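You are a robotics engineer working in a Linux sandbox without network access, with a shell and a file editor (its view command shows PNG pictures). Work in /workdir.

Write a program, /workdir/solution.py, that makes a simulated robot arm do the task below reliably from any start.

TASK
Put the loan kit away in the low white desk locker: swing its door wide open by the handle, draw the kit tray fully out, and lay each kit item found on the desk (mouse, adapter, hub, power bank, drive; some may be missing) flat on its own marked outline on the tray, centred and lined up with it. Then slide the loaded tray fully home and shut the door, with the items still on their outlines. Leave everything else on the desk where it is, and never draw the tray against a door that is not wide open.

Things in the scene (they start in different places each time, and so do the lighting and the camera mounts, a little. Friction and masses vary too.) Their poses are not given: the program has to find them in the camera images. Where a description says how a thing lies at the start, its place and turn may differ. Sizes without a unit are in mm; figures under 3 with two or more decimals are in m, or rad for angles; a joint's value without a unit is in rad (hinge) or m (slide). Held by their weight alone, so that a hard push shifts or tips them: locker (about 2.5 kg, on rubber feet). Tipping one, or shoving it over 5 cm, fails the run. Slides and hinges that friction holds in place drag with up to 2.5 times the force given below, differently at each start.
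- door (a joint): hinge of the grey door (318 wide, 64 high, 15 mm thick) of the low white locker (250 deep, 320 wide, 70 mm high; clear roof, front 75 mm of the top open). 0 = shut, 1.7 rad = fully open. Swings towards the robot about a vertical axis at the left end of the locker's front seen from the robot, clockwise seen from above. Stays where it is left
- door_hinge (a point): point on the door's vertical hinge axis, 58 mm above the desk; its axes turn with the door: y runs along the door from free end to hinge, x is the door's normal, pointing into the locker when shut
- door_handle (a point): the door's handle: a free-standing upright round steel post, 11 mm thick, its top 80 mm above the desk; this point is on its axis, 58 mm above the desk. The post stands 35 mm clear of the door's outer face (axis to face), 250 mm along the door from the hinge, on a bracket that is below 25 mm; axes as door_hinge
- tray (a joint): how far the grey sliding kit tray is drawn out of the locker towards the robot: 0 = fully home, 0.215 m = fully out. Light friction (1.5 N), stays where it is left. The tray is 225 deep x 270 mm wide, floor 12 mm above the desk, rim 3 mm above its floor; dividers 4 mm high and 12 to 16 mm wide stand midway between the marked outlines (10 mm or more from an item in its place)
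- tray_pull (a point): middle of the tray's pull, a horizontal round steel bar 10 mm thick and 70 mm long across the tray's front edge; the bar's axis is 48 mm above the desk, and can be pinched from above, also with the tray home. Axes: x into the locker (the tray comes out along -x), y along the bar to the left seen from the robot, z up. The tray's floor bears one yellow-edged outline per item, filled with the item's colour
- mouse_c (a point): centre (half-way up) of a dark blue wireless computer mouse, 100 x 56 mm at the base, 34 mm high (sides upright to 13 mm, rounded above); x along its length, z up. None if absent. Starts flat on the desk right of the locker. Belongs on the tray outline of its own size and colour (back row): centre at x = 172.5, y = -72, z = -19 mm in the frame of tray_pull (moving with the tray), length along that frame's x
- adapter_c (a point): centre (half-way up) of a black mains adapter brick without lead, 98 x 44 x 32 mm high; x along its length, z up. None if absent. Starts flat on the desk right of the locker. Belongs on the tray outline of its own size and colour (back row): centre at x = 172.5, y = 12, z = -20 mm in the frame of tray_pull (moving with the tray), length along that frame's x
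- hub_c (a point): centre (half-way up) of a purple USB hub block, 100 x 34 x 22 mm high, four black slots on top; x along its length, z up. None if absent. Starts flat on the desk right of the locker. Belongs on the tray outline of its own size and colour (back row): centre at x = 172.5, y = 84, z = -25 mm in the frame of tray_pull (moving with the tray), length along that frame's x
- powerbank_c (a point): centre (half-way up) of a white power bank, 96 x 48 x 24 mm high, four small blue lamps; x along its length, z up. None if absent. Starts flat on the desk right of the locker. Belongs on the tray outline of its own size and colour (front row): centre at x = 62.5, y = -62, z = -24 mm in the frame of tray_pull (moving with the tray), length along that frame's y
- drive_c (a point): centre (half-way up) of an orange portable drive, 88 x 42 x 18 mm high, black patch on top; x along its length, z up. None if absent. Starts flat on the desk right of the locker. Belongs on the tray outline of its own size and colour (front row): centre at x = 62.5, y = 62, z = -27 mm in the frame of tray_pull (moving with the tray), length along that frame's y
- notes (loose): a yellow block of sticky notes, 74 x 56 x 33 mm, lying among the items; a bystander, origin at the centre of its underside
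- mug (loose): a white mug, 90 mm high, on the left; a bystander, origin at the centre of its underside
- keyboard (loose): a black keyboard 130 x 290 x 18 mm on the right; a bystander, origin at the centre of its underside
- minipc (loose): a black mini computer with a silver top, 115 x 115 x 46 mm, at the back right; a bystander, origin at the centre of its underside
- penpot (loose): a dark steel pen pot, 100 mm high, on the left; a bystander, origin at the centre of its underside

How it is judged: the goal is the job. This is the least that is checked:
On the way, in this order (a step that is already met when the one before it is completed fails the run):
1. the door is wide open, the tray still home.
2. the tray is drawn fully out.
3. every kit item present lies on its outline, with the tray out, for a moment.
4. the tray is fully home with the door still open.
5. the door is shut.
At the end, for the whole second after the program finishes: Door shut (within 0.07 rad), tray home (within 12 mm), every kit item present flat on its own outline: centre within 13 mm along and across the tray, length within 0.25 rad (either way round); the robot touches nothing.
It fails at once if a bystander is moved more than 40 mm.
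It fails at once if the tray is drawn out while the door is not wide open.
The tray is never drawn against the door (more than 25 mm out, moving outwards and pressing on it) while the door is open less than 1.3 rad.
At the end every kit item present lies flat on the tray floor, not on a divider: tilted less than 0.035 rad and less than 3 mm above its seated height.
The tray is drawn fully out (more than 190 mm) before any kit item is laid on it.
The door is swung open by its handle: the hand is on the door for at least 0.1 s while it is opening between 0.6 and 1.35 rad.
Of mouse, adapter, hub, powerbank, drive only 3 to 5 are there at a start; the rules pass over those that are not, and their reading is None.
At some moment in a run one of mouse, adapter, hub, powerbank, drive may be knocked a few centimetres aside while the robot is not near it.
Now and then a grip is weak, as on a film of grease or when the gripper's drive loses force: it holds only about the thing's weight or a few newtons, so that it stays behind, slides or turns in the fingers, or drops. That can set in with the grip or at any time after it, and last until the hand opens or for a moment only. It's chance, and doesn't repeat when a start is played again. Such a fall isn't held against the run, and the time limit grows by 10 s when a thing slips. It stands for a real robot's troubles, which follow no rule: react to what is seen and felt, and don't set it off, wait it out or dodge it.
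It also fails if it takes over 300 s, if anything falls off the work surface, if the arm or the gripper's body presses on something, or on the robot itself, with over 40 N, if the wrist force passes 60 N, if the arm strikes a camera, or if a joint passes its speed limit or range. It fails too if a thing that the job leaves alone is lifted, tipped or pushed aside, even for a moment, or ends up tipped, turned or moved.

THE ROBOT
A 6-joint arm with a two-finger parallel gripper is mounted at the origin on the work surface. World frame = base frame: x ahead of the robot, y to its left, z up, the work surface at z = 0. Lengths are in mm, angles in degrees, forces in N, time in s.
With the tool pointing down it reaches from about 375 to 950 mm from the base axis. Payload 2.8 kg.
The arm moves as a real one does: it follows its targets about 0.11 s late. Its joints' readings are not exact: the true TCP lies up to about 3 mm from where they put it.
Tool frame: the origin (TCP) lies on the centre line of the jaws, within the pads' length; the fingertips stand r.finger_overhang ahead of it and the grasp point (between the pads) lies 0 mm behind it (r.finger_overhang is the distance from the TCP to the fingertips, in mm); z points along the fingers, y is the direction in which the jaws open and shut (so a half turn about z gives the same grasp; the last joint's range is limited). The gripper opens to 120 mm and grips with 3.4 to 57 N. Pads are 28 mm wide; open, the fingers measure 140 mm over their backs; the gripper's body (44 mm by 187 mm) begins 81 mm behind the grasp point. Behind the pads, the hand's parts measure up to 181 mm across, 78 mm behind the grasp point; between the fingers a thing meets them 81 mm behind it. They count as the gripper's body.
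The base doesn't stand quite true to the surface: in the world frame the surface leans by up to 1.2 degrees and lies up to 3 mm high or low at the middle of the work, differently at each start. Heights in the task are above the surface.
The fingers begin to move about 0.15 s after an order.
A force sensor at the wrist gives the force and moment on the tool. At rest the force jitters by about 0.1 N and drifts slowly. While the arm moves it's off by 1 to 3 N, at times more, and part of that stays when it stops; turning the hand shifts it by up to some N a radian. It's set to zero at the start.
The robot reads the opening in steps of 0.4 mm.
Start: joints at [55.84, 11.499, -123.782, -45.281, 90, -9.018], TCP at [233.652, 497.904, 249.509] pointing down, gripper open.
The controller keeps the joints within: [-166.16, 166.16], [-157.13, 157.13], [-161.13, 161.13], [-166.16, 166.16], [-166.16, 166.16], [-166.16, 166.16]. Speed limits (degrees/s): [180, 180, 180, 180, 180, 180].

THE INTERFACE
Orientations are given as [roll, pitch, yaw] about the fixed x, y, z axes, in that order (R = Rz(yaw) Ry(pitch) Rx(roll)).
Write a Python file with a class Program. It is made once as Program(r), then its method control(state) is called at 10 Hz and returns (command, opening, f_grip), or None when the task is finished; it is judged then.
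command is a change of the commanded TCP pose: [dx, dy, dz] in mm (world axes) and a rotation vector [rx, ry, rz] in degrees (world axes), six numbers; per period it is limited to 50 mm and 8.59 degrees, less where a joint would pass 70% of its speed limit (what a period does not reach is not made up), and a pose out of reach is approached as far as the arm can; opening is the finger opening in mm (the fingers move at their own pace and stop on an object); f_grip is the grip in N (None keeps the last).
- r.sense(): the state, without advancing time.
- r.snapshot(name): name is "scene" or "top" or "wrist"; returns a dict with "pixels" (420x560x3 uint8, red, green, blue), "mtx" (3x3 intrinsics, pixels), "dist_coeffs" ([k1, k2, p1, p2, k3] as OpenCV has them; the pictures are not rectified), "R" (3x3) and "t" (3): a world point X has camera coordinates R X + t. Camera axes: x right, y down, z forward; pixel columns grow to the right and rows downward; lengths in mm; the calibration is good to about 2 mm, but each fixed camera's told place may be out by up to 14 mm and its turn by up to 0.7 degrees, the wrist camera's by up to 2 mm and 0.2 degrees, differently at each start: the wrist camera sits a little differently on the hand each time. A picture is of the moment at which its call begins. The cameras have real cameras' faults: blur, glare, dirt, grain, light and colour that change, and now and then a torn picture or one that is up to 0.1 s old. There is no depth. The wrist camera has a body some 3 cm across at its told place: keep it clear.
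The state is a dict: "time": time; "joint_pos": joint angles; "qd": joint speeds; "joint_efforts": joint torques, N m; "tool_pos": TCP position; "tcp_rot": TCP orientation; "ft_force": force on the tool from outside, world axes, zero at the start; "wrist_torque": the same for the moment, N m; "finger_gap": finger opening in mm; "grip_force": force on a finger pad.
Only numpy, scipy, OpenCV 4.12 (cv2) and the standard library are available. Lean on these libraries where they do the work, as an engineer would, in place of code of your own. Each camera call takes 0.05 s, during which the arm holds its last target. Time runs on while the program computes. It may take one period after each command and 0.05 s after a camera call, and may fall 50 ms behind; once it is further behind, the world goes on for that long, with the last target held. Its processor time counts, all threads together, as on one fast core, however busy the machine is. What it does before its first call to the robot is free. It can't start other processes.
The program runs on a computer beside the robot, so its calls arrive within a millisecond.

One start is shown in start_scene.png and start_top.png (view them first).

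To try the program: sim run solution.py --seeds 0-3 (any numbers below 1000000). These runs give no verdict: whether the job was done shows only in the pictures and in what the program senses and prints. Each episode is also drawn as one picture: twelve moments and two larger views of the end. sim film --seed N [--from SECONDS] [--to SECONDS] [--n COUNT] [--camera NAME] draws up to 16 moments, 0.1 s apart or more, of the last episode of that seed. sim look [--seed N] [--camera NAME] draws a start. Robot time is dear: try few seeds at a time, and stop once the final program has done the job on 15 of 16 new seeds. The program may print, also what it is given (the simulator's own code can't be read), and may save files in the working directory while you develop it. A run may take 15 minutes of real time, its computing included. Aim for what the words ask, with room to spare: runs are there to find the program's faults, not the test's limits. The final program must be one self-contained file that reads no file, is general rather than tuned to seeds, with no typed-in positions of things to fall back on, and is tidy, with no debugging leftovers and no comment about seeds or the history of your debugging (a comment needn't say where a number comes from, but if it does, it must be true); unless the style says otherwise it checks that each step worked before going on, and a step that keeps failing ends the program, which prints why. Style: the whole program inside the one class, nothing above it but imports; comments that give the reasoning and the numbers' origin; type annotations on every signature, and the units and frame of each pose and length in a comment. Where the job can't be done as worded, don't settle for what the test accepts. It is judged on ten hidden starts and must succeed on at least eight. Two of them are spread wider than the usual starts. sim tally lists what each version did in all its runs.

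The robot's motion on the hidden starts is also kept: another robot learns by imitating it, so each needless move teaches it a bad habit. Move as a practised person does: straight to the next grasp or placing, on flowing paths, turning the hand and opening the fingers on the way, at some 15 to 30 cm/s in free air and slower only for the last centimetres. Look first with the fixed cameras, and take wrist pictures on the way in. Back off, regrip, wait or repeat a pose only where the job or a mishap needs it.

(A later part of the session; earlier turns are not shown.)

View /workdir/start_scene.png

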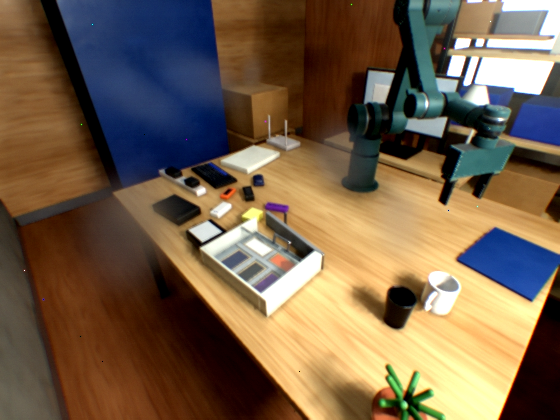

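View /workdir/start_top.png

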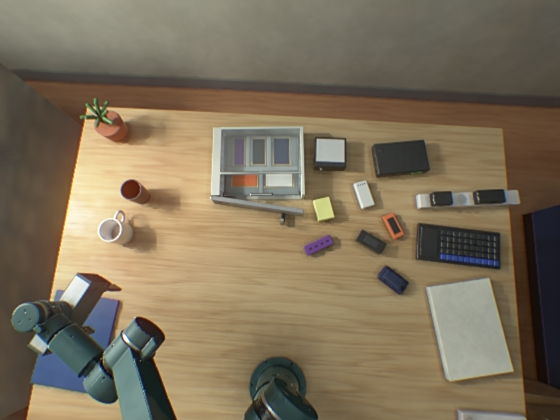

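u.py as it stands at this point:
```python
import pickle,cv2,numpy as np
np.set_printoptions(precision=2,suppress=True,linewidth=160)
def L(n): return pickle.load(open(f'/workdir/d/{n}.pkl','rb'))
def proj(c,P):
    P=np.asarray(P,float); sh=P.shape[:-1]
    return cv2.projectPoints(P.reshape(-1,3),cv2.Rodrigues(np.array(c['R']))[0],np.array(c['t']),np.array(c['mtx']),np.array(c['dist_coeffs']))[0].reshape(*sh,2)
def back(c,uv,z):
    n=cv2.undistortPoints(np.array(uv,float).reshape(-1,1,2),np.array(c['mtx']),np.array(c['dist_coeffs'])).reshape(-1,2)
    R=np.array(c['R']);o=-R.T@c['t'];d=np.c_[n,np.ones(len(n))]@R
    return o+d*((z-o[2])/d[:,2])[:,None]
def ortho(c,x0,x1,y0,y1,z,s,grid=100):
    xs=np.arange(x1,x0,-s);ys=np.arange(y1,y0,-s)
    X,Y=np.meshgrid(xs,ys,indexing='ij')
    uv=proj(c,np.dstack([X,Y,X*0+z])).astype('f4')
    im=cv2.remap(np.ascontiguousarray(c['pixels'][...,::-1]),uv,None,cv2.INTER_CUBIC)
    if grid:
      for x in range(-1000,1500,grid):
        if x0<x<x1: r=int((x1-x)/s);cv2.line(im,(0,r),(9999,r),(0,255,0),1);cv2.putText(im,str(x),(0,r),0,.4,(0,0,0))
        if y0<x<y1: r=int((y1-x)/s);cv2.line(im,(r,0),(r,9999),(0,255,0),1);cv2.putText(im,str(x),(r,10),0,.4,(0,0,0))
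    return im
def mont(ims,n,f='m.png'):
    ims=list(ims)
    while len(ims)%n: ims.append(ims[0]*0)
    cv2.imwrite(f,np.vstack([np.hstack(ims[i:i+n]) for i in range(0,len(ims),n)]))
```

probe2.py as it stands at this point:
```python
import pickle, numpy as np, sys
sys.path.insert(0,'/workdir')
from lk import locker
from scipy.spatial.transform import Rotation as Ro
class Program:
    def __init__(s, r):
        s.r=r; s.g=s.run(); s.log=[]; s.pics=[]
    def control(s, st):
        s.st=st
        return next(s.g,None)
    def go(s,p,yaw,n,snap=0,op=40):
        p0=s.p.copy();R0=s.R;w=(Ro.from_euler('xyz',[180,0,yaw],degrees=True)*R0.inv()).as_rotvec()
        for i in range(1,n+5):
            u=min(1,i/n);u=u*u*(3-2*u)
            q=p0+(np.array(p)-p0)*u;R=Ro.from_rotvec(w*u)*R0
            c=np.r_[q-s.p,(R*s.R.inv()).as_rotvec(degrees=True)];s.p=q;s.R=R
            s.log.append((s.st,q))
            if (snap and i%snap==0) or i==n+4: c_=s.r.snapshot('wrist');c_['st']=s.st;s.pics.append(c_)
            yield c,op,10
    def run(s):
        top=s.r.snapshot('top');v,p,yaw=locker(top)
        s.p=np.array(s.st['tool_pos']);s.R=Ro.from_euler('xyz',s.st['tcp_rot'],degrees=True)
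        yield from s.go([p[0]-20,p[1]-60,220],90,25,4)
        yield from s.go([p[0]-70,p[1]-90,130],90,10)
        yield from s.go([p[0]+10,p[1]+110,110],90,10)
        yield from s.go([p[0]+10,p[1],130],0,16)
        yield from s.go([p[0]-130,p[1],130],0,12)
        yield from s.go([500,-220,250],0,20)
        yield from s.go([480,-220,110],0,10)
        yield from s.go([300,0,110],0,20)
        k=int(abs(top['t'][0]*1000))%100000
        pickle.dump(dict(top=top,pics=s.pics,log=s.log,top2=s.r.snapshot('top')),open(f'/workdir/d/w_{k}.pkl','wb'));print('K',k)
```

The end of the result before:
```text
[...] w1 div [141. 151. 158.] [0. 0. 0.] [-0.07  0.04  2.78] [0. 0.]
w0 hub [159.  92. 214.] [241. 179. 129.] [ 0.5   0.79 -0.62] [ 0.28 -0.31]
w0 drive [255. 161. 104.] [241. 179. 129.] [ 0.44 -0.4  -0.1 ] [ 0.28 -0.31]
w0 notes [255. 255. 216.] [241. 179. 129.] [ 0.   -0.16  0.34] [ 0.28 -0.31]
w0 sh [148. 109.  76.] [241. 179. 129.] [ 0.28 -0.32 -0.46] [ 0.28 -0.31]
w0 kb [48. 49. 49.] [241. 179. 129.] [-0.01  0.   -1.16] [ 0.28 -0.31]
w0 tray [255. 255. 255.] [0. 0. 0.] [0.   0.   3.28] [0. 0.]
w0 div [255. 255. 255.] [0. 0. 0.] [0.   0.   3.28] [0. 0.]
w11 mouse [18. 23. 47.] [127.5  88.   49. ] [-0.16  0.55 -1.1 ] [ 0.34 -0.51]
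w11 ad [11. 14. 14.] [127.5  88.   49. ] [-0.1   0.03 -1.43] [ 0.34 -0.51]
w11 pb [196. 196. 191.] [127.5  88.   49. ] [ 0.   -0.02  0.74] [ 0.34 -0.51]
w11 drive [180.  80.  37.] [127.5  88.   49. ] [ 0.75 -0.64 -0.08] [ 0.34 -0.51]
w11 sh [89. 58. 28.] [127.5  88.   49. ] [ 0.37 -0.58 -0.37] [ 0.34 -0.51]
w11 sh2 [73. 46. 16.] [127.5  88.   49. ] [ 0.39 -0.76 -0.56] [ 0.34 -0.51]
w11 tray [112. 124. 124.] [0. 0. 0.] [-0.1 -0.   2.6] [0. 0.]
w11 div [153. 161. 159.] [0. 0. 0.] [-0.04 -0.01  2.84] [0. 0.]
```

```bash
cd /workdir; cat > solution.py <<'E'
from typing import Any, Callable, Generator, Optional

import cv2
import numpy as np
from scipy.interpolate import BSpline
from scipy.optimize import least_squares
from scipy.spatial.transform import Rotation


class Program:
    """Puts the loan kit away: open door, draw tray, load it, push it home, shut door.

    Lengths are in mm, angles in degrees, forces in N, times in s. Frames and poses:
    - world: the robot's base frame.
    - frame: [x, y, z, roll, pitch, yaw] in the world. The tray frame has the axes of
      tray_pull and its origin on the desk below the pull, so its z is height above the
      desk. The locker frame is where the tray frame is with the tray home.
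    - hand pose: [x, y, z, yaw] of the TCP in the world, fingers square to the desk.
    - item pose: [x, y, yaw] of an item's centre and length in the world.
    The job is written as nested generators; each yield is one control period.
    """

    # From the task: length, width, height.
    SIZE = {"adapter": (98, 44, 32), "powerbank": (96, 48, 24), "hub": (100, 34, 22),
            "mouse": (100, 56, 34), "drive": (88, 42, 18), "notes": (74, 56, 33)}
    # From the task: x, y, yaw of each outline in the tray frame. Listed by falling height
    # of the upright sides, the order of loading: the first items forgive an error in the
    # desk's height, and setting them down measures that error for the low ones.
    SLOT = {"adapter": (172.5, 12, 0), "powerbank": (62.5, -62, 90), "hub": (172.5, 84, 0),
            "drive": (62.5, 62, 90), "mouse": (172.5, -72, 0)}
    # RGB of the outlines, roughly as the top camera shows them on a tray of grey 150.
    FILL = {"adapter": (75, 75, 80), "powerbank": (220, 220, 220), "hub": (135, 90, 175),
            "drive": (230, 110, 55), "mouse": (70, 80, 120)}
    # From the task: heights above the desk, and the tray's stroke.
    TRAY_FLOOR, PULL_Z, LOCKER_TOP, POST_TOP, STROKE = 12.0, 48.0, 70.0, 80.0, 215.0
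    # The post in the door's axes, from the hinge: 35 + half of 15 out, 250 along.
    POST = np.array([-42.5, -250.0, 0.0])
    # Measured in wrist pictures: the hinge in the locker frame, the height of the door's
    # top, and how far an outline's yellow line lies outside the item's footprint.
    HINGE = np.array([-14.5, 168.5, 0.0])
    DOOR_TOP, YELLOW_MARGIN = 67.0, 3.0
    DOOR_OPEN = 95.5  # 2 degrees short of the stop at 1.7 rad

    DT = 0.1
    SPEED, ACCEL, TURN_RATE = 280.0, 650.0, 72.0  # mm/s, mm/s^2, degrees/s in free air
    START = np.array([233.652, 497.904, 249.509, 64.858])  # hand pose first commanded
    TRIES = 4

    def __init__(self, r: Any) -> None:
        cv2.setNumThreads(1)  # the time of all threads counts, so more only add overhead
        self.r = r
        self.state: dict = {}
        self.pose = self.START.copy()  # commanded hand pose
        self.rot = Rotation.from_euler("xz", [180, self.pose[3]], degrees=True)  # in the world
        self.opening, self.grip = 120.0, 15.0
        self.lean = np.zeros(3)  # the hand's lean with the desk: world rotation vector, rad
        self.locker = np.zeros(6)  # locker frame
        self.tray = np.zeros(6)  # tray frame
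        self.door = 0.0  # door angle
        self.slope = np.zeros(2)  # felt correction to the desk's dz/dx, dz/dy in the world
        self.touches = 0
        self.top_shift = np.zeros(3)  # correction to the top camera's told place, world
        self.items: dict = {}  # item pose where each thing was last seen
        self.placed: set = set()
        self.job = self._job()

    def control(self, state: dict) -> Optional[tuple]:
        self.state = state
        try:
            return next(self.job, None)
        except RuntimeError as why:
            print(f"Stopped: {why}")
            return None

    # ------------------------------------------------------------------ geometry

    @staticmethod
    def _axes(frame: np.ndarray) -> np.ndarray:
        """Rotation matrix of a frame."""
        return Rotation.from_euler("xyz", frame[3:], degrees=True).as_matrix()

    def _world(self, frame: np.ndarray, points: Any) -> np.ndarray:
        """Points (..., 3) of a frame in the world."""
        return np.asarray(points, float) @ self._axes(frame).T + frame[:3]

    def _local(self, frame: np.ndarray, points: Any) -> np.ndarray:
        """World points (..., 3) in a frame."""
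        return (np.asarray(points, float) - frame[:3]) @ self._axes(frame)

    @staticmethod
    def _turn(points: Any, yaw: float) -> np.ndarray:
        """Points (..., 3) turned about z."""
        c, s = np.cos(np.radians(yaw)), np.sin(np.radians(yaw))
        return np.asarray(points, float) @ np.array([[c, s, 0], [-s, c, 0], [0, 0, 1]])

    @staticmethod
    def _half_turn(angle: Any) -> Any:
        """An angle folded into -90..90: items and jaws are the same either way round."""
        return (angle + 90) % 180 - 90

    @staticmethod
    def _ramp(value: Any, zero: float, one: float) -> Any:
        """A soft threshold."""
        return np.clip((value - zero) / (one - zero), 0, 1)

    @staticmethod
    def _rectangle(length: float, width: float, z: float) -> np.ndarray:
        """Corners (4, 3) of a level rectangle about the z axis."""
        return np.array([[1, 1, 1], [1, -1, 1], [-1, -1, 1], [-1, 1, 1]]) * [length / 2, width / 2, z]

    def _outline(self, name: str, margin: float) -> np.ndarray:
        """Corners of an item's outline, grown by a margin, in the tray frame."""
        (length, width, _), (x, y, yaw) = self.SIZE[name], self.SLOT[name]
        corners = self._rectangle(length + 2 * margin, width + 2 * margin, self.TRAY_FLOOR)
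        return self._turn(corners, yaw) + [x, y, 0]

    def _slot(self, name: str) -> np.ndarray:
        """The item pose in which an item belongs."""
        x, y, yaw = self.SLOT[name]
        return np.r_[self._world(self.tray, [x, y, self.TRAY_FLOOR])[:2], self.tray[5] + yaw]

    def _desk(self, at: np.ndarray) -> float:
        """World z of the desk below a world point."""
        normal = self._axes(self.tray)[:, 2]
        middle = self._world(self.tray, [120, 0, 0])
        return float(middle[2] + (self.slope - normal[:2] / normal[2]) @ (at[:2] - middle[:2]))

    def _support(self, at: np.ndarray) -> float:
        """World z of what an item at a world point rests on: locker roof, tray or desk."""
        desk = self._desk(at)
        x, y, _ = self._local(self.locker, [at[0], at[1], desk])
        if 68 < x < 243 and -150 < y < 170:
            return desk + self.LOCKER_TOP
        x, y, _ = self._local(self.tray, [at[0], at[1], desk])
        return desk + (self.TRAY_FLOOR if 0 < x < 235 and abs(y) < 137 else 0)

    def _post_pose(self, door: float) -> np.ndarray:
        """Hand pose on the post's top 25 mm. The jaws close square to the door, so that a
        pad pushes the post along and the swing does not rest on friction."""
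        post = self.HINGE + self._turn(self.POST, -door) + [0, 0, self.POST_TOP - 14]
        return np.r_[self._world(self.locker, post), self.locker[5] + 90 - door]

    def _door_at(self, point: np.ndarray) -> float:
        """The door angle at which the post is nearest to a world point."""
        x, y, _ = self._local(self.locker, point) - self.HINGE
        return float(np.degrees(np.arctan2(-x, -y) - np.arctan2(-self.POST[0], -self.POST[1])))

    def _drawn(self) -> float:
        """How far the tray is out."""
        return float(-self._local(self.locker, self.tray[:3])[0])

    @staticmethod
    def _yaws(at: np.ndarray, yaw: float) -> list:
        """The hand yaws that give a grasp at a world point with joint 6 inside its range.
        Joint 6 = joint 1 - yaw; the wrist stands 86 mm beside the arm's plane."""
        joint1 = np.degrees(np.arctan2(at[1], at[0]) - np.arcsin(86 / max(np.hypot(*at[:2]), 200)))
        return [yaw + 180 * k for k in range(-3, 4) if abs(joint1 - yaw - 180 * k) < 145]

    # ------------------------------------------------------------------- cameras

    def _look(self, camera: str) -> dict:
        """A snapshot, with its world position "eye" and a mask "free" of the hand."""
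        state = self.r.sense()
        view = {key: np.array(value) for key, value in self.r.snapshot(camera).items()}
        if camera == "top":
            view["t"] = view["t"] - view["R"] @ self.top_shift
        view["eye"] = -view["R"].T @ view["t"]
        view["free"] = np.ones(view["pixels"].shape[:2], np.float32)
        if camera == "wrist":
            view["free"][352:] = 0  # the rows that show the gripper's body
            tool = np.r_[state["tool_pos"], state["tcp_rot"]]
            for side in (-1, 1):  # a finger in the tool frame, thicker at its root
                finger = np.vstack([self._rectangle(31, 11, 12) + [0, 3.5, 0],
                                    self._rectangle(33, 18, -70) + [0, 7, 0]])
                finger = (finger + [0, state["finger_gap"] / 2, 0]) * [1, side, 1]
                self._fill(view["free"], self._project(view, self._world(tool, finger)), 0)
        return view

    @staticmethod
    def _fill(image: np.ndarray, corners: np.ndarray, value: Any) -> np.ndarray:
        """Paints the convex hull of some pixel positions, to 1/16 pixel."""
        return cv2.fillConvexPoly(image, cv2.convexHull(np.int32(np.round(corners * 16))), value, shift=4)

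    @staticmethod
    def _project(view: dict, points: np.ndarray) -> np.ndarray:
        """Pixels (..., 2) of world points. This is OpenCV's lens model; cv2.projectPoints
        also works out Jacobians, which is too slow for whole maps within a period."""
        p = points @ view["R"].T + view["t"]
        depth = np.maximum(p[..., 2], 1)
        x, y = np.clip(p[..., 0] / depth, -1.1, 1.1), np.clip(p[..., 1] / depth, -1.1, 1.1)
        k1, k2, p1, p2, k3 = view["dist_coeffs"]
        r2 = x * x + y * y
        gain = 1 + r2 * (k1 + r2 * (k2 + r2 * k3)) + 2 * (p1 * y + p2 * x)
        return np.stack([x * gain + p2 * r2, y * gain + p1 * r2], -1) * np.diag(view["mtx"])[:2] + view["mtx"][:2, 2]

    @staticmethod
    def _sample(image: np.ndarray, pixels: np.ndarray) -> np.ndarray:
        """Image values at pixel positions (m, n, 2); 0 outside the picture."""
        return cv2.remap(image, pixels.astype(np.float32), None, cv2.INTER_LINEAR)

    @staticmethod
    def _grid(centre: np.ndarray, half: int, step: float) -> np.ndarray:
        """A level square of points about a centre: x along the columns, y down the rows."""
        x, y = np.meshgrid(*[np.arange(-half, half + 1) * step] * 2)
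        return np.dstack([x, y, 0 * x]) + centre

    @staticmethod
    def _yellow(view: dict) -> np.ndarray:
        """How much each pixel stands out as a thin yellow line, in grey levels."""
        if "yellow" not in view:
            red, green, blue = cv2.split(view["pixels"].astype(np.float32))
            yellow = cv2.GaussianBlur(np.minimum(red, green) - blue, (0, 0), 1)
            ridge = cv2.morphologyEx(yellow, cv2.MORPH_TOPHAT, np.ones((13, 13), np.uint8))
            view["yellow"] = np.clip(np.minimum(ridge, yellow + 10), 0, None) * view["free"]
        return view["yellow"]

    def _find_locker(self, view: dict) -> Optional[np.ndarray]:
        """The tray frame, roughly, from the five coloured outlines in a fixed camera."""
        def tint(image: np.ndarray) -> np.ndarray:
            log = np.log(image.astype(np.float32) + 20)
            return log - 0.6 * log.mean(2, keepdims=True)  # colour counts more than shade

        step, half = 5.0, 22
        grid = self._grid(np.array([620, 0, self.TRAY_FLOOR]), 115, step)[:, 50:-25]  # the reach ahead
        desk = tint(self._sample(view["pixels"], self._project(view, grid)))
        best, frame = 0.55, None  # a true match correlates by 0.74 or more
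        for yaw in np.arange(-45, 46, 3.0):
            pattern = np.full((2 * half + 1, 2 * half + 1, 3), 150, np.uint8)
            for name, fill in self.FILL.items():
                corners = self._turn(self._outline(name, -step / 2) - [125, 0, 0], yaw)
                self._fill(pattern, corners[:, :2] / step + half, fill)
            _, score, _, (col, row) = cv2.minMaxLoc(cv2.matchTemplate(desk, tint(pattern), cv2.TM_CCOEFF_NORMED))
            if score > best:
                origin = grid[row + half, col + half] - self._turn([125, 0, self.TRAY_FLOOR], yaw)
                best, frame = score, np.r_[origin, 0, 0, yaw]
        return frame

    def _fit_tray(self, view: dict, search: float, names: list) -> Optional[tuple]:
        """(tray frame, points used) from the yellow lines of some outlines in a wrist
        picture, looked for within `search` mm of the present frame."""
        points, normals = [], []
        for name in names:
            corners = self._outline(name, self.YELLOW_MARGIN)
            for a, b in zip(corners, np.roll(corners, 1, 0)):
                side = np.linspace(a, b, int(np.linalg.norm(b - a) / 6))[1:-1]
                points += list(side)
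                normals += [self._turn(b - a, 90) / np.linalg.norm(b - a)] * len(side)
        points, normals = np.array(points), np.array(normals)
        yellow = self._yellow(view)
        wide = cv2.GaussianBlur(np.minimum(yellow, 40), (0, 0), 2)
        shifts = self._grid(np.zeros(3), int(search / 3), 3).reshape(-1, 1, 3)
        best, guess = -1.0, self.tray
        for yaw in (-4, -2, 0, 2, 4) if search > 20 else (0,):
            frame = self.tray + [0, 0, 0, 0, 0, yaw]
            scores = self._sample(wide, self._project(view, self._world(frame, points[::2]) + shifts)).sum(1)
            if scores.max() > best:
                best, guess = scores.max(), frame + np.r_[shifts[scores.argmax(), 0], 0, 0, 0]
        frame = guess
        for span in (6.0, 3.5):
            offsets = np.linspace(-span, span, 41)
            across = points[:, None] + normals[:, None] * offsets[:, None]
            profile = self._sample(yellow, self._project(view, self._world(frame, across)))
            peak = profile.max(1)
            seen = (peak > 12) & (profile[:, [0, -1]].max(1) < 0.6 * peak)
            if seen.sum() < 25:
                return None
            weight = np.maximum(profile[seen] - peak[seen, None] / 2, 0)[..., None]
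            rays = self._world(frame, (across[seen] * weight).sum(1) / weight.sum(1)) - view["eye"]

            def misfit(trial: np.ndarray) -> np.ndarray:
                """mm from each line to where its ray meets the floor, then a weak prior."""
                eye, ray = self._local(trial, view["eye"]), rays @ self._axes(trial)
                hit = eye + ray * ((self.TRAY_FLOOR - eye[2]) / ray[:, 2:])
                return np.r_[((hit - points[seen]) * normals[seen]).sum(1),
                             (trial - guess) * [0.02, 0.02, 0.02, 0.2, 0.2, 0.05]]

            fit = least_squares(misfit, frame, loss="soft_l1", f_scale=0.3, max_nfev=15)
            frame = fit.x
        good = np.abs(fit.fun[:-6]) < 0.7
        both_ways = np.abs(normals[seen][good]).sum(0)[:2].min() >= 8
        sane = good.mean() > 0.75 and np.abs(frame[3:5]).max() < 2.5
        return (frame, int(good.sum())) if both_ways and sane else None

    def _fit_door(self, view: dict, angles: np.ndarray, drawn: np.ndarray) -> tuple:
        """The (door angle, tray travel) among those offered for which the edges of the
        door's top, the post and its bracket lie best on edges in the picture."""
        edges = [([side * 7.5, y, self.DOOR_TOP], [1, 0, 0]) for side in (-1, 1) for y in range(-310, -10, 12)]
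        edges += [([x, self.POST[1] + side * 7, 22], [0, 1, 0]) for side in (-1, 1) for x in range(-34, -12, 5)]
        for yaw in range(0, 360, 20):
            outward = self._turn([1, 0, 0], yaw)
            edges.append((self.POST + 5.5 * outward + [0, 0, self.POST_TOP - 1], outward))
        points, normals = np.array(edges, float).transpose(1, 0, 2)
        reach = max(1.5, np.linalg.norm(view["eye"] - self.tray[:3]) / view["mtx"][0, 0])  # a pixel or more
        pairs = np.vstack([points + reach * normals, points - reach * normals])
        turned = np.array([self._turn(pairs, -angle) for angle in angles]) + self.HINGE
        trials = (turned[:, None] + np.outer(drawn, [1, 0, 0])[:, None]).reshape(-1, len(pairs), 3)
        pixels = self._project(view, self._world(self.tray, trials))
        log = np.log(cv2.GaussianBlur(view["pixels"].astype(np.float32), (0, 0), 0.7) + 20)
        step = np.subtract(*np.split(self._sample(log, pixels), 2, 1))
        free = np.minimum(*np.split(self._sample(view["free"], pixels), 2, 1)) > 0.99
        # Grey against wood changes red - blue, which shadows and grain hardly do.
        contrast = np.abs(step.mean(2)) + 2 * np.abs(step[..., 0] - step[..., 2])
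        score = np.where(free, contrast / (contrast + 0.4), 0.25).mean(1)
        i, j = np.unravel_index(score.argmax(), (len(angles), len(drawn)))
        return float(angles[i]), float(drawn[j])

    def _likeness(self, view: dict, log: np.ndarray, name: str, step: float) -> np.ndarray:
        """0..1: how much each pixel of a log-RGB map (`step` mm a pixel) looks like a thing.
        Colours are scaled by the wood's, which takes out exposure and contrast; the
        thresholds lie between the values sampled from the things under many lightings."""
        if "wood" not in view:
            rgb = np.log(cv2.blur(view["pixels"], (5, 5))[100:350:6, 100:480:6].reshape(-1, 3) + 10.0)
            warm = rgb[:, 0] - rgb[:, 1]
            wood = rgb[(warm > 0.04) & (warm < 0.45) & (rgb[:, 1] - rgb[:, 2] > 0.1)]
            view["wood"] = np.median(wood, 0) if len(wood) > 50 else np.median(rgb) + np.array([0.3, 0, -0.4])
        wood_r, wood_g, wood_b = map(float, view["wood"])
        scale = max(wood_r - wood_b, 0.38)
        red, blue = (log[..., 0] - log[..., 1]) / scale, (log[..., 2] - log[..., 1]) / scale
        light, redder = (log[..., 1] - wood_g) / scale, red - (wood_r - wood_g) / scale
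        ramp = self._ramp
        if name == "hub":
            return ramp(red, 0.15, 0.45) * ramp(blue, 0.0, 0.6)
        if name == "mouse":
            return ramp(blue - red, 0.1, 0.45) * ramp(red, 0.45, 0.2) * ramp(light, 0.0, -0.6)
        if name == "adapter":
            return ramp(blue - red, -0.7, -0.3) * ramp(blue, 0.65, 0.35) * ramp(light, -0.4, -0.9)
        if name == "powerbank":
            return ramp(blue - red, -0.5, -0.15) * ramp(blue, -0.3, -0.1) * ramp(light, -0.5, 0.3)
        if name == "notes":
            return ramp(redder, -0.05, -0.2) * ramp(blue, -0.1, -0.25) * ramp(light, -0.4, 0.1)
        orange = (ramp(redder, 0.12, 0.32) * ramp(blue, 0.0, -0.25) * ramp(light + redder, -0.9, -0.4)).astype(np.float32)
        disc = cv2.getStructuringElement(cv2.MORPH_ELLIPSE, (int(38 / step) | 1,) * 2)
        return cv2.morphologyEx(orange, cv2.MORPH_CLOSE, disc)  # takes in the black patch

    def _match(self, view: dict, name: str, near: np.ndarray, radius: float, step: float,
               yaws: np.ndarray, allowed: Optional[Callable] = None) -> tuple:
        """(score, item pose) of the best match within `radius` of a world point. The picture
        is redrawn as a map at the height of the thing's widest top edge, `step` mm a pixel.
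        The score is its colour inside less its colour around (up to 1), plus how well
        edges follow its silhouette (up to 1). `allowed` masks world points."""
        length, width, height = self.SIZE[name]
        shoulder = 15 if name == "mouse" else height - 1.5
        centre = np.r_[near[:2], self._support(near) + shoulder]
        half = int(76 / step)
        grid = self._grid(centre, half + int(radius / step), step)
        pixels = self._project(view, grid)
        free = cv2.erode(np.float32(self._sample(view["free"], pixels) > 0.99), None, iterations=2)
        if "smooth" not in view:
            view["smooth"] = cv2.GaussianBlur(view["pixels"].astype(np.float32), (0, 0), 0.7)
        log = np.log(cv2.GaussianBlur(self._sample(view["smooth"], pixels), (0, 0), 1 / step) + 10)
        colour = self._likeness(view, log, name, step).astype(np.float32) * free
        # Edges as doubled-angle vectors, so that a correlation rewards the right direction.
        gx, gy = (cv2.Sobel(log, cv2.CV_32F, *order, scale=0.25) for order in ((1, 0), (0, 1)))
        power = (gx * gx + gy * gy).mean(2) + 1e-9
        gain = free / (np.sqrt(power) * (np.sqrt(power) + 0.2))
        # A bare outline resembles its item: damp its fill and the edges of its yellow line.
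        damp = np.ones_like(free)
        for other in self.SLOT:
            corners = self._world(self.tray, self._outline(other, 6))
            self._fill(damp, (self._seen_at(view, corners, centre[2]) - grid[0, 0, :2]) / step, 0)
        line = cv2.dilate(self._sample(self._yellow(view), pixels), None, iterations=max(1, round(2.5 / step)))
        gain *= np.maximum(damp, self._ramp(line, 20, 8))
        colour *= 0.6 + 0.4 * damp
        maps = np.dstack([colour, (gx * gx - gy * gy).mean(2) * gain, (2 * gx * gy).mean(2) * gain]).astype(np.float32)
        places = grid[half:-half, half:-half]
        barred = 0.0 if allowed is None else 9.0 * ~allowed(places)

        best = (-np.inf, np.zeros(3))
        for yaw in yaws:
            box = self._turn(np.vstack([self._rectangle(length, width, z) for z in (0, 2 - shoulder)]), yaw)
            corners = (self._seen_at(view, box + centre, centre[2]) - centre[:2]) / step + half
            scores = cv2.matchTemplate(maps, self._pattern(corners, half, step), cv2.TM_CCORR) - barred
            row, col = np.unravel_index(scores.argmax(), scores.shape)
            if scores[row, col] > best[0]:
                best = (float(scores[row, col]), np.r_[places[row, col, :2], yaw])
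        return best

    @staticmethod
    def _seen_at(view: dict, points: np.ndarray, z: float) -> np.ndarray:
        """World x, y where the lines of sight to world points cross the height z."""
        rays = points - view["eye"]
        return view["eye"][:2] + rays[:, :2] * (z - view["eye"][2]) / rays[:, 2:]

    def _pattern(self, corners: np.ndarray, half: int, step: float) -> np.ndarray:
        """Colour and edge weights for a box whose 4 top and 4 bottom corners are given in
        map pixels. Its sides, whose shade is anyone's guess, carry no colour weight."""
        pixels = self._grid(np.array([half, half, 1]), half, 1).astype(np.float32).reshape(-1, 3).T
        # Distance outside the top face, and outside the silhouette.
        top, whole = ((ConvexHull(c).equations.astype(np.float32) @ pixels).max(0).reshape(2 * half + 1, -1)
                      for c in (corners[:4], corners))
        inside = self._ramp(top, 0.5, -0.5)
        around = self._ramp(whole, -0.5, 0.5) * (whole < 11 / step)
        rim = self._ramp(np.abs(whole), 1, 0)
        rim /= rim.sum()
        ny, nx = np.gradient(whole)
        return np.dstack([inside / inside.sum() - around / around.sum(),
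                          rim * (nx * nx - ny * ny), rim * 2 * nx * ny]).astype(np.float32)

    def _spot(self, view: dict, name: str, near: np.ndarray, radius: float,
              allowed: Optional[Callable] = None) -> tuple:
        """(score, item pose) of a thing within `radius` of a world point: coarse, then fine."""
        _, rough = self._match(view, name, near, radius, 4.0 if radius < 200 else 5.0, np.arange(0, 180, 12), allowed)
        return self._match(view, name, rough, 10, 1.5, rough[2] + np.arange(-8, 9, 2))
E
sed -i 's/^from scipy.spatial.transform/from scipy.spatial import ConvexHull\n&/' solution.py
cat >> u.py <<'E'
class Fake:
    finger_overhang=11.
    def __init__(s,c=None,st=None): s.c=c;s.st=st
    def sense(s): return s.st
    def snapshot(s,n): return {k:s.c[k] for k in('pixels','mtx','dist_coeffs','R','t')}
def view(P,c,name):
    P.r=Fake(c,c.get('st'));return P._look(name)
def drawitem(P,v,im,n,p,s,k=1):
    l,w,h=P.SIZE[n];h=15 if n=='mouse' else h
    uv=(P._project(v,P._turn(P._rectangle(l,w,h),p[2])+[p[0],p[1],P._support(p)])+.5)*k-.5
    cv2.polylines(im,[np.int32(uv*16)],True,(0,255,0),1,cv2.LINE_AA,4);cv2.putText(im,f'{n[:2]}{s:.2f}',tuple(np.int32(uv.max(0)).tolist()),0,.45,(0,0,255))
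E
cat > t1.py <<'E'
from u import *
import time
from solution import Program
for i in range(24):
    P=Program(None);v=view(P,L(f's{i}')['top'],'top');t=time.process_time();P.tray=P._find_locker(v);P.locker=P.tray.copy();t1=time.process_time()
    d=P._fit_door(v,np.arange(0,45,.5),np.array([2.]));o=''
    for n in P.SIZE:
        s,p=P._spot(v,n,P._world(P.locker,[-80,-430,0]),370,lambda g:P._local(P.locker,g)[...,1]<-160);o+=f' {n[:2]} {s:.2f} ({p[0]:.0f},{p[1]:4.0f})'
    print(f'{i:2}',P.tray[[0,1,5]].round(),d[0],o,round(t1-t,2),round(time.process_time()-t1,2))
for w in('w0','w1','w11'):
    D=L(w);P=Program(None);P.tray=P._find_locker(view(P,D['top'],'top'))
    for i in range(2,11):
        t=time.process_time();v=view(P,D['pics'][i],'wrist');f=P._fit_tray(v,36,list(P.SLOT))
        if f: P.tray=f[0];print(w,i,f,P._fit_door(v,np.arange(-1,20,.25),np.arange(0,9.)),round(time.process_time()-t,3))
    P.locker=P.tray.copy()
    for n in P.SIZE:
        s,p=P._spot(view(P,D['top'],'top'),n,P._world(P.locker,[-80,-430,0]),370,lambda g:P._local(P.locker,g)[...,1]<-160)
        t=time.process_time();print(n,p,*[x for i in(12,13) for x in map(lambda z:np.round(z,2),P._spot(view(P,D['pics'][i],'wrist'),n,p,80))],round(time.process_time()-t,2))
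E
OPENBLAS_NUM_THREADS=1 python3 t1.py
```

```text
Traceback (most recent call last):
  File "/workdir/t1.py", line 5, in <module>
    P=Program(None);v=view(P,L(f's{i}')['top'],'top');t=time.process_time();P.tray=P._find_locker(v);P.locker=P.tray.copy();t1=time.process_time()
  File "/workdir/solution.py", line 66, in __init__
    self.job = self._job()
               ^^^^^^^^^
AttributeError: 'Program' object has no attribute '_job'
```

```bash
cd /workdir; sed -i 's/^from solution import Program/&\nProgram._job=lambda s:None/' t1.py; OPENBLAS_NUM_THREADS=1 python3 t1.py
```

```text
 0 [570. 153.   3.] 9.0  ad 1.01 (658,-530) po 1.00 (882,-272) hu 1.20 (581,-290) mo 1.08 (693,-192) dr 1.06 (471, -42) no 1.26 (478,-395) 0.13 0.52
 1 [588. 229.  12.] 4.5  ad 1.27 (634,-285) po 1.24 (301,-365) hu 1.22 (547,-235) mo 1.11 (432,-342) dr 1.03 (439,-200) no 1.12 (559,-123) 0.13 0.5
 2 [565. 178.   3.] 7.0  ad 1.00 (663,-532) po 1.20 (475,-400) hu 1.19 (356,-363) mo 0.97 (513,-270) dr 1.04 (498, -74) no 1.23 (618,-204) 0.13 0.51
 3 [521. 117.   6.] 1.0  ad 0.99 (658,-544) po 1.32 (651,-176) hu 1.24 (433,-181) mo 1.03 (529,-278) dr 1.04 (471,-418) no 1.45 (545,-115) 0.13 0.5
 4 [615.  38.   3.] 7.5  ad 1.21 (659,-708) po 1.29 (434,-135) hu 1.23 (366,-437) mo 1.02 (476,-310) dr 0.42 (663,-722) no 1.27 (309,-139) 0.12 0.46
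 5 [616.  92.   6.] 1.5  ad 0.98 (663,-707) po 0.97 (774,-204) hu 0.35 (731,-183) mo 1.18 (583,-248) dr 0.97 (558,-363) no 1.25 (440,-128) 0.12 0.48
 6 [621. 102.   6.] 11.0  ad 1.26 (645,-149) po 1.28 (446,-337) hu 1.25 (556,-334) mo 0.70 (455,-609) dr 0.79 (448,-199) no 1.28 (695,-286) 0.12 0.46
 7 [566. 237.   6.] 5.0  ad 1.22 (448,-341) po 1.32 (430,-187) hu 1.23 (498,-114) mo 0.62 (406,-564) dr 0.41 (430,-188) no 1.31 (575,-336) 0.12 0.47
 8 [587.  95.   9.] 10.5  ad 0.97 (656,-573) po 1.35 (681,-130) hu 1.20 (507,-153) mo 1.05 (513,-280) dr 1.02 (628,-309) no 1.27 (405,-370) 0.12 0.48
 9 [546. 157.   6.] 10.0  ad 1.05 (568,-214) po 1.24 (541,-349) hu 1.19 (678,-146) mo 1.02 (475,-113) dr 0.67 (413,-267) no 1.19 (649,-332) 0.12 0.47
10 [655.  98.   3.] 6.0  ad 1.24 (666,-704) po 1.34 (395,-192) hu 0.31 (674,-707) mo 1.08 (428,-335) dr 1.01 (596,-199) no 1.33 (534,-327) 0.12 0.48
11 [607. 155.   9.] 2.5  ad 1.20 (615,-322) po 1.18 (551,-212) hu 1.18 (328,-270) mo 0.66 (515, -97) dr 0.97 (441,-328) no 0.60 (284,-167) 0.12 0.49
12 [541. 222.   6.] 5.5  ad 1.21 (661,-234) po 1.37 (465,-271) hu 0.30 (753,-105) mo 0.90 (503, -38) dr 0.40 (466,-272) no 1.36 (433,-146) 0.12 0.48
13 [626.  37.   6.] 1.5  ad 1.22 (689,-709) po 1.27 (548,-354) hu 1.16 (413,-261) mo 0.64 (496,-676) dr 0.97 (520,-226) no 1.35 (416,-176) 0.12 0.48
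14 [577. 135.   9.] 7.5  ad 1.23 (633,-277) po 1.28 (330,-287) hu 1.20 (506,-170) mo 1.11 (468,-328) dr 0.36 (330,-290) no 1.25 (721,-178) 0.12 0.47
15 [606. 137.   6.] 8.0  ad 1.24 (593,-356) po 1.32 (360,-241) hu 0.35 (600,-359) mo 0.73 (413,-669) dr 0.41 (360,-243) no 1.37 (353,-141) 0.13 0.49
16 [607. 155.   9.] 9.0  ad 0.93 (648,-573) po 1.32 (553,-172) hu 0.29 (748,-179) mo 0.97 (541,-372) dr 0.97 (408,-265) no 1.30 (403,-380) 0.12 0.49
17 [586. 192.   6.] 2.5  ad 0.98 (638,-542) po 1.39 (455,-151) hu 1.24 (618,-114) mo 1.06 (475,-319) dr 0.40 (455,-153) no 1.28 (591,-249) 0.12 0.48
18 [592. 120.   9.] 9.0  ad 1.19 (570,-259) po 1.27 (435, -94) hu 1.22 (458,-222) mo 1.04 (343,-257) dr 0.61 (463,-360) no 1.30 (603,-114) 0.12 0.47
19 [607. 110.   9.] 6.0  ad 1.29 (688,-696) po 0.96 (778,-158) hu 1.19 (613,-133) mo 1.03 (470,-320) dr 0.97 (442,-189) no 0.30 (678,-595) 0.12 0.45
20 [627.  55.   9.] 6.5  ad 0.97 (683,-743) po 1.30 (362,-243) hu 0.34 (758,-189) mo 0.67 (686,-758) dr 0.87 (553,-305) no 1.27 (561,-197) 0.12 0.46
21 [620. 188.   3.] 7.5  ad 1.14 (548,-102) po 1.36 (400,-167) hu 1.20 (671,-252) mo 1.11 (503,-267) dr 1.09 (624, -37) no 1.26 (629,-390) 0.12 0.47
22 [612.  95.   9.] 6.5  ad 1.24 (668,-721) po 1.21 (528,-113) hu 0.98 (317,-385) mo 1.14 (603,-375) dr 0.90 (560,-260) no 1.26 (416,-157) 0.12 0.48
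23 [575. 223.   3.] 8.0  ad 0.97 (649,-544) po 1.31 (478,-155) hu 1.24 (604,-267) mo 0.87 (373,-295) dr 0.89 (518,-364) no 1.37 (473,-262) 0.12 0.46
w0 3 (array([561.77, 155.3 ,   4.45,   0.98,  -0.67,   4.67]), 107) (9.25, 3.0) 0.053
w0 4 (array([559.87, 153.71,   6.39,   1.03,   0.3 ,   4.61]), 156) (9.5, 3.0) 0.04
w0 5 (array([559.04, 152.06,   5.65,   0.81,  -0.33,   4.86]), 161) (9.5, 4.0) 0.038
w0 6 (array([558.27, 151.91,   6.99,   0.5 ,  -0.08,   4.92]), 154) (9.25, 3.0) 0.039
w0 7 (array([558.27, 151.92,   7.02,   0.5 ,  -0.07,   4.92]), 154) (9.25, 3.0) 0.042
w0 8 (array([557.94, 153.15,   6.29,   0.34,  -0.21,   4.8 ]), 80) (9.25, 3.0) 0.039
w0 9 (array([561.86, 152.32,   7.66,   0.96,   0.1 ,   4.87]), 85) (8.0, 3.0) 0.04
w0 10 (array([559.21, 152.66,   6.7 ,   1.1 ,  -0.26,   4.88]), 125) (9.5, 5.0) 0.041
adapter [ 659.14 -534.01   98.  ] 0.16 [ 652.64 -508.51   96.  ] 0.01 [ 583.64 -446.51  144.  ] 0.1
powerbank [ 882.14 -272.51   84.  ] 0.0 [ 793.14 -361.51   -8.  ] 0.0 [ 793.14 -361.51   -8.  ] 0.1
hub [ 581.14 -291.01    4.  ] 1.5 [ 578.64 -287.01    6.  ] 1.17 [ 577.14 -287.01    6.  ] 0.1
mouse [ 692.64 -192.51   50.  ] 0.24 [ 671.14 -221.01  110.  ] 0.14 [ 628.14 -216.51   90.  ] 0.1
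drive [471.14 -41.01 168.  ] 0.69 [455.14 -36.51  -6.  ] 0.38 [456.64 -79.01 172.  ] 0.1
notes [ 477.64 -397.01   16.  ] 1.37 [ 475.14 -398.01   18.  ] 0.92 [ 471.14 -387.51   18.  ] 0.1
w1 3 (array([598.24, 221.58,  -0.41,   0.48,   0.4 ,  10.9 ]), 86) (3.75, 1.0) 0.045
w1 4 (array([596.69, 219.63,   0.78,   0.66,   0.75,  11.09]), 154) (3.75, 2.0) 0.04
w1 5 (array([596.06, 217.93,  -0.17,   0.28,   0.36,  11.32]), 162) (3.5, 1.0) 0.042
w1 6 (array([595.2 , 217.84,   1.63,   0.12,   0.71,  11.34]), 154) (3.5, 2.0) 0.04
w1 7 (array([595.22, 217.82,   1.62,   0.09,   0.72,  11.34]), 154) (3.5, 2.0) 0.037
w1 8 (array([594.84, 219.04,   0.54,  -0.03,   0.22,  11.24]), 73) (3.25, 0.0) 0.038
w1 9 (array([598.41, 218.05,   1.83,   0.33,   0.63,  11.37]), 77) (6.0, 4.0) 0.039
w1 10 (array([597.83, 220.13,   1.81,   0.2 ,   0.99,  11.31]), 115) (3.5, 2.0) 0.041
adapter [ 632.24 -285.21   62.  ] 0.85 [ 639.24 -295.71   82.  ] 0.48 [ 558.24 -253.21  172.  ] 0.1
powerbank [ 300.74 -362.21    2.  ] 0.62 [ 347.74 -382.21    6.  ] 0.15 [ 389.74 -358.21    2.  ] 0.1
hub [ 545.24 -233.71  170.  ] 1.59 [ 562.74 -249.71  172.  ] 1.51 [ 561.24 -248.21  172.  ] 0.1
mouse [ 432.24 -340.71   -2.  ] 1.44 [ 449.74 -359.21    0.  ] 1.52 [ 448.24 -359.21    0.  ] 0.1
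drive [ 438.74 -200.71  100.  ] 1.19 [ 453.24 -218.21  100.  ] 0.85 [ 455.74 -221.71  106.  ] 0.1
notes [ 557.24 -122.21   14.  ] 1.42 [ 567.74 -134.21   14.  ] 1.41 [ 566.74 -134.21   14.  ] 0.1
w11 3 (array([629.08, 160.14,  -4.11,  -0.33,  -0.71,   8.99]), 66) (2.75, 0.0) 0.041
w11 4 (array([627.81, 158.4 ,  -3.82,   0.07,  -1.19,   9.56]), 129) (2.5, 0.0) 0.044
w11 5 (array([626.09, 157.12,  -2.5 ,  -0.29,  -0.66,   9.71]), 140) (2.5, 0.0) 0.045
w11 6 (array([625.09, 157.11,  -0.56,  -0.59,  -0.46,   9.81]), 159) (2.25, 0.0) 0.043
w11 7 (array([625.1 , 157.12,  -0.54,  -0.57,  -0.46,   9.8 ]), 159) (2.25, 0.0) 0.041
w11 8 (array([624.09, 158.08,  -1.12,  -0.63,  -0.47,   9.78]), 55) (2.25, 0.0) 0.043
w11 9 (array([628.03, 156.96,  -1.94,  -0.42,  -0.89,   9.87]), 83) (3.0, 1.0) 0.042
w11 10 (array([624.19, 157.64,  -1.35,  -0.53,  -0.35,   9.79]), 109) (2.25, 1.0) 0.043
adapter [ 613.43 -321.19   52.  ] 1.29 [ 632.43 -318.69   54.  ] 0.28 [ 561.93 -315.69   90.  ] 0.1
powerbank [ 551.93 -212.69    0.  ] 1.54 [ 565.43 -212.69    2.  ] 1.37 [ 566.93 -212.69    2.  ] 0.11
hub [ 328.43 -269.69   62.  ] 0.27 [ 360.43 -200.69   76.  ] 0.13 [ 395.93 -342.19   92.  ] 0.1
mouse [515.43 -96.69  42.  ] 1.24 [530.43 -96.69  42.  ] 0.85 [531.43 -93.69  42.  ] 0.1
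drive [ 443.43 -326.19  138.  ] 1.42 [ 460.93 -326.19  136.  ] 1.44 [ 461.93 -324.69  136.  ] 0.11
notes [ 285.43 -166.19  166.  ] 0.31 [ 306.93 -180.69   74.  ] 0.05 [ 356.43 -203.19   90.  ] 0.11
```

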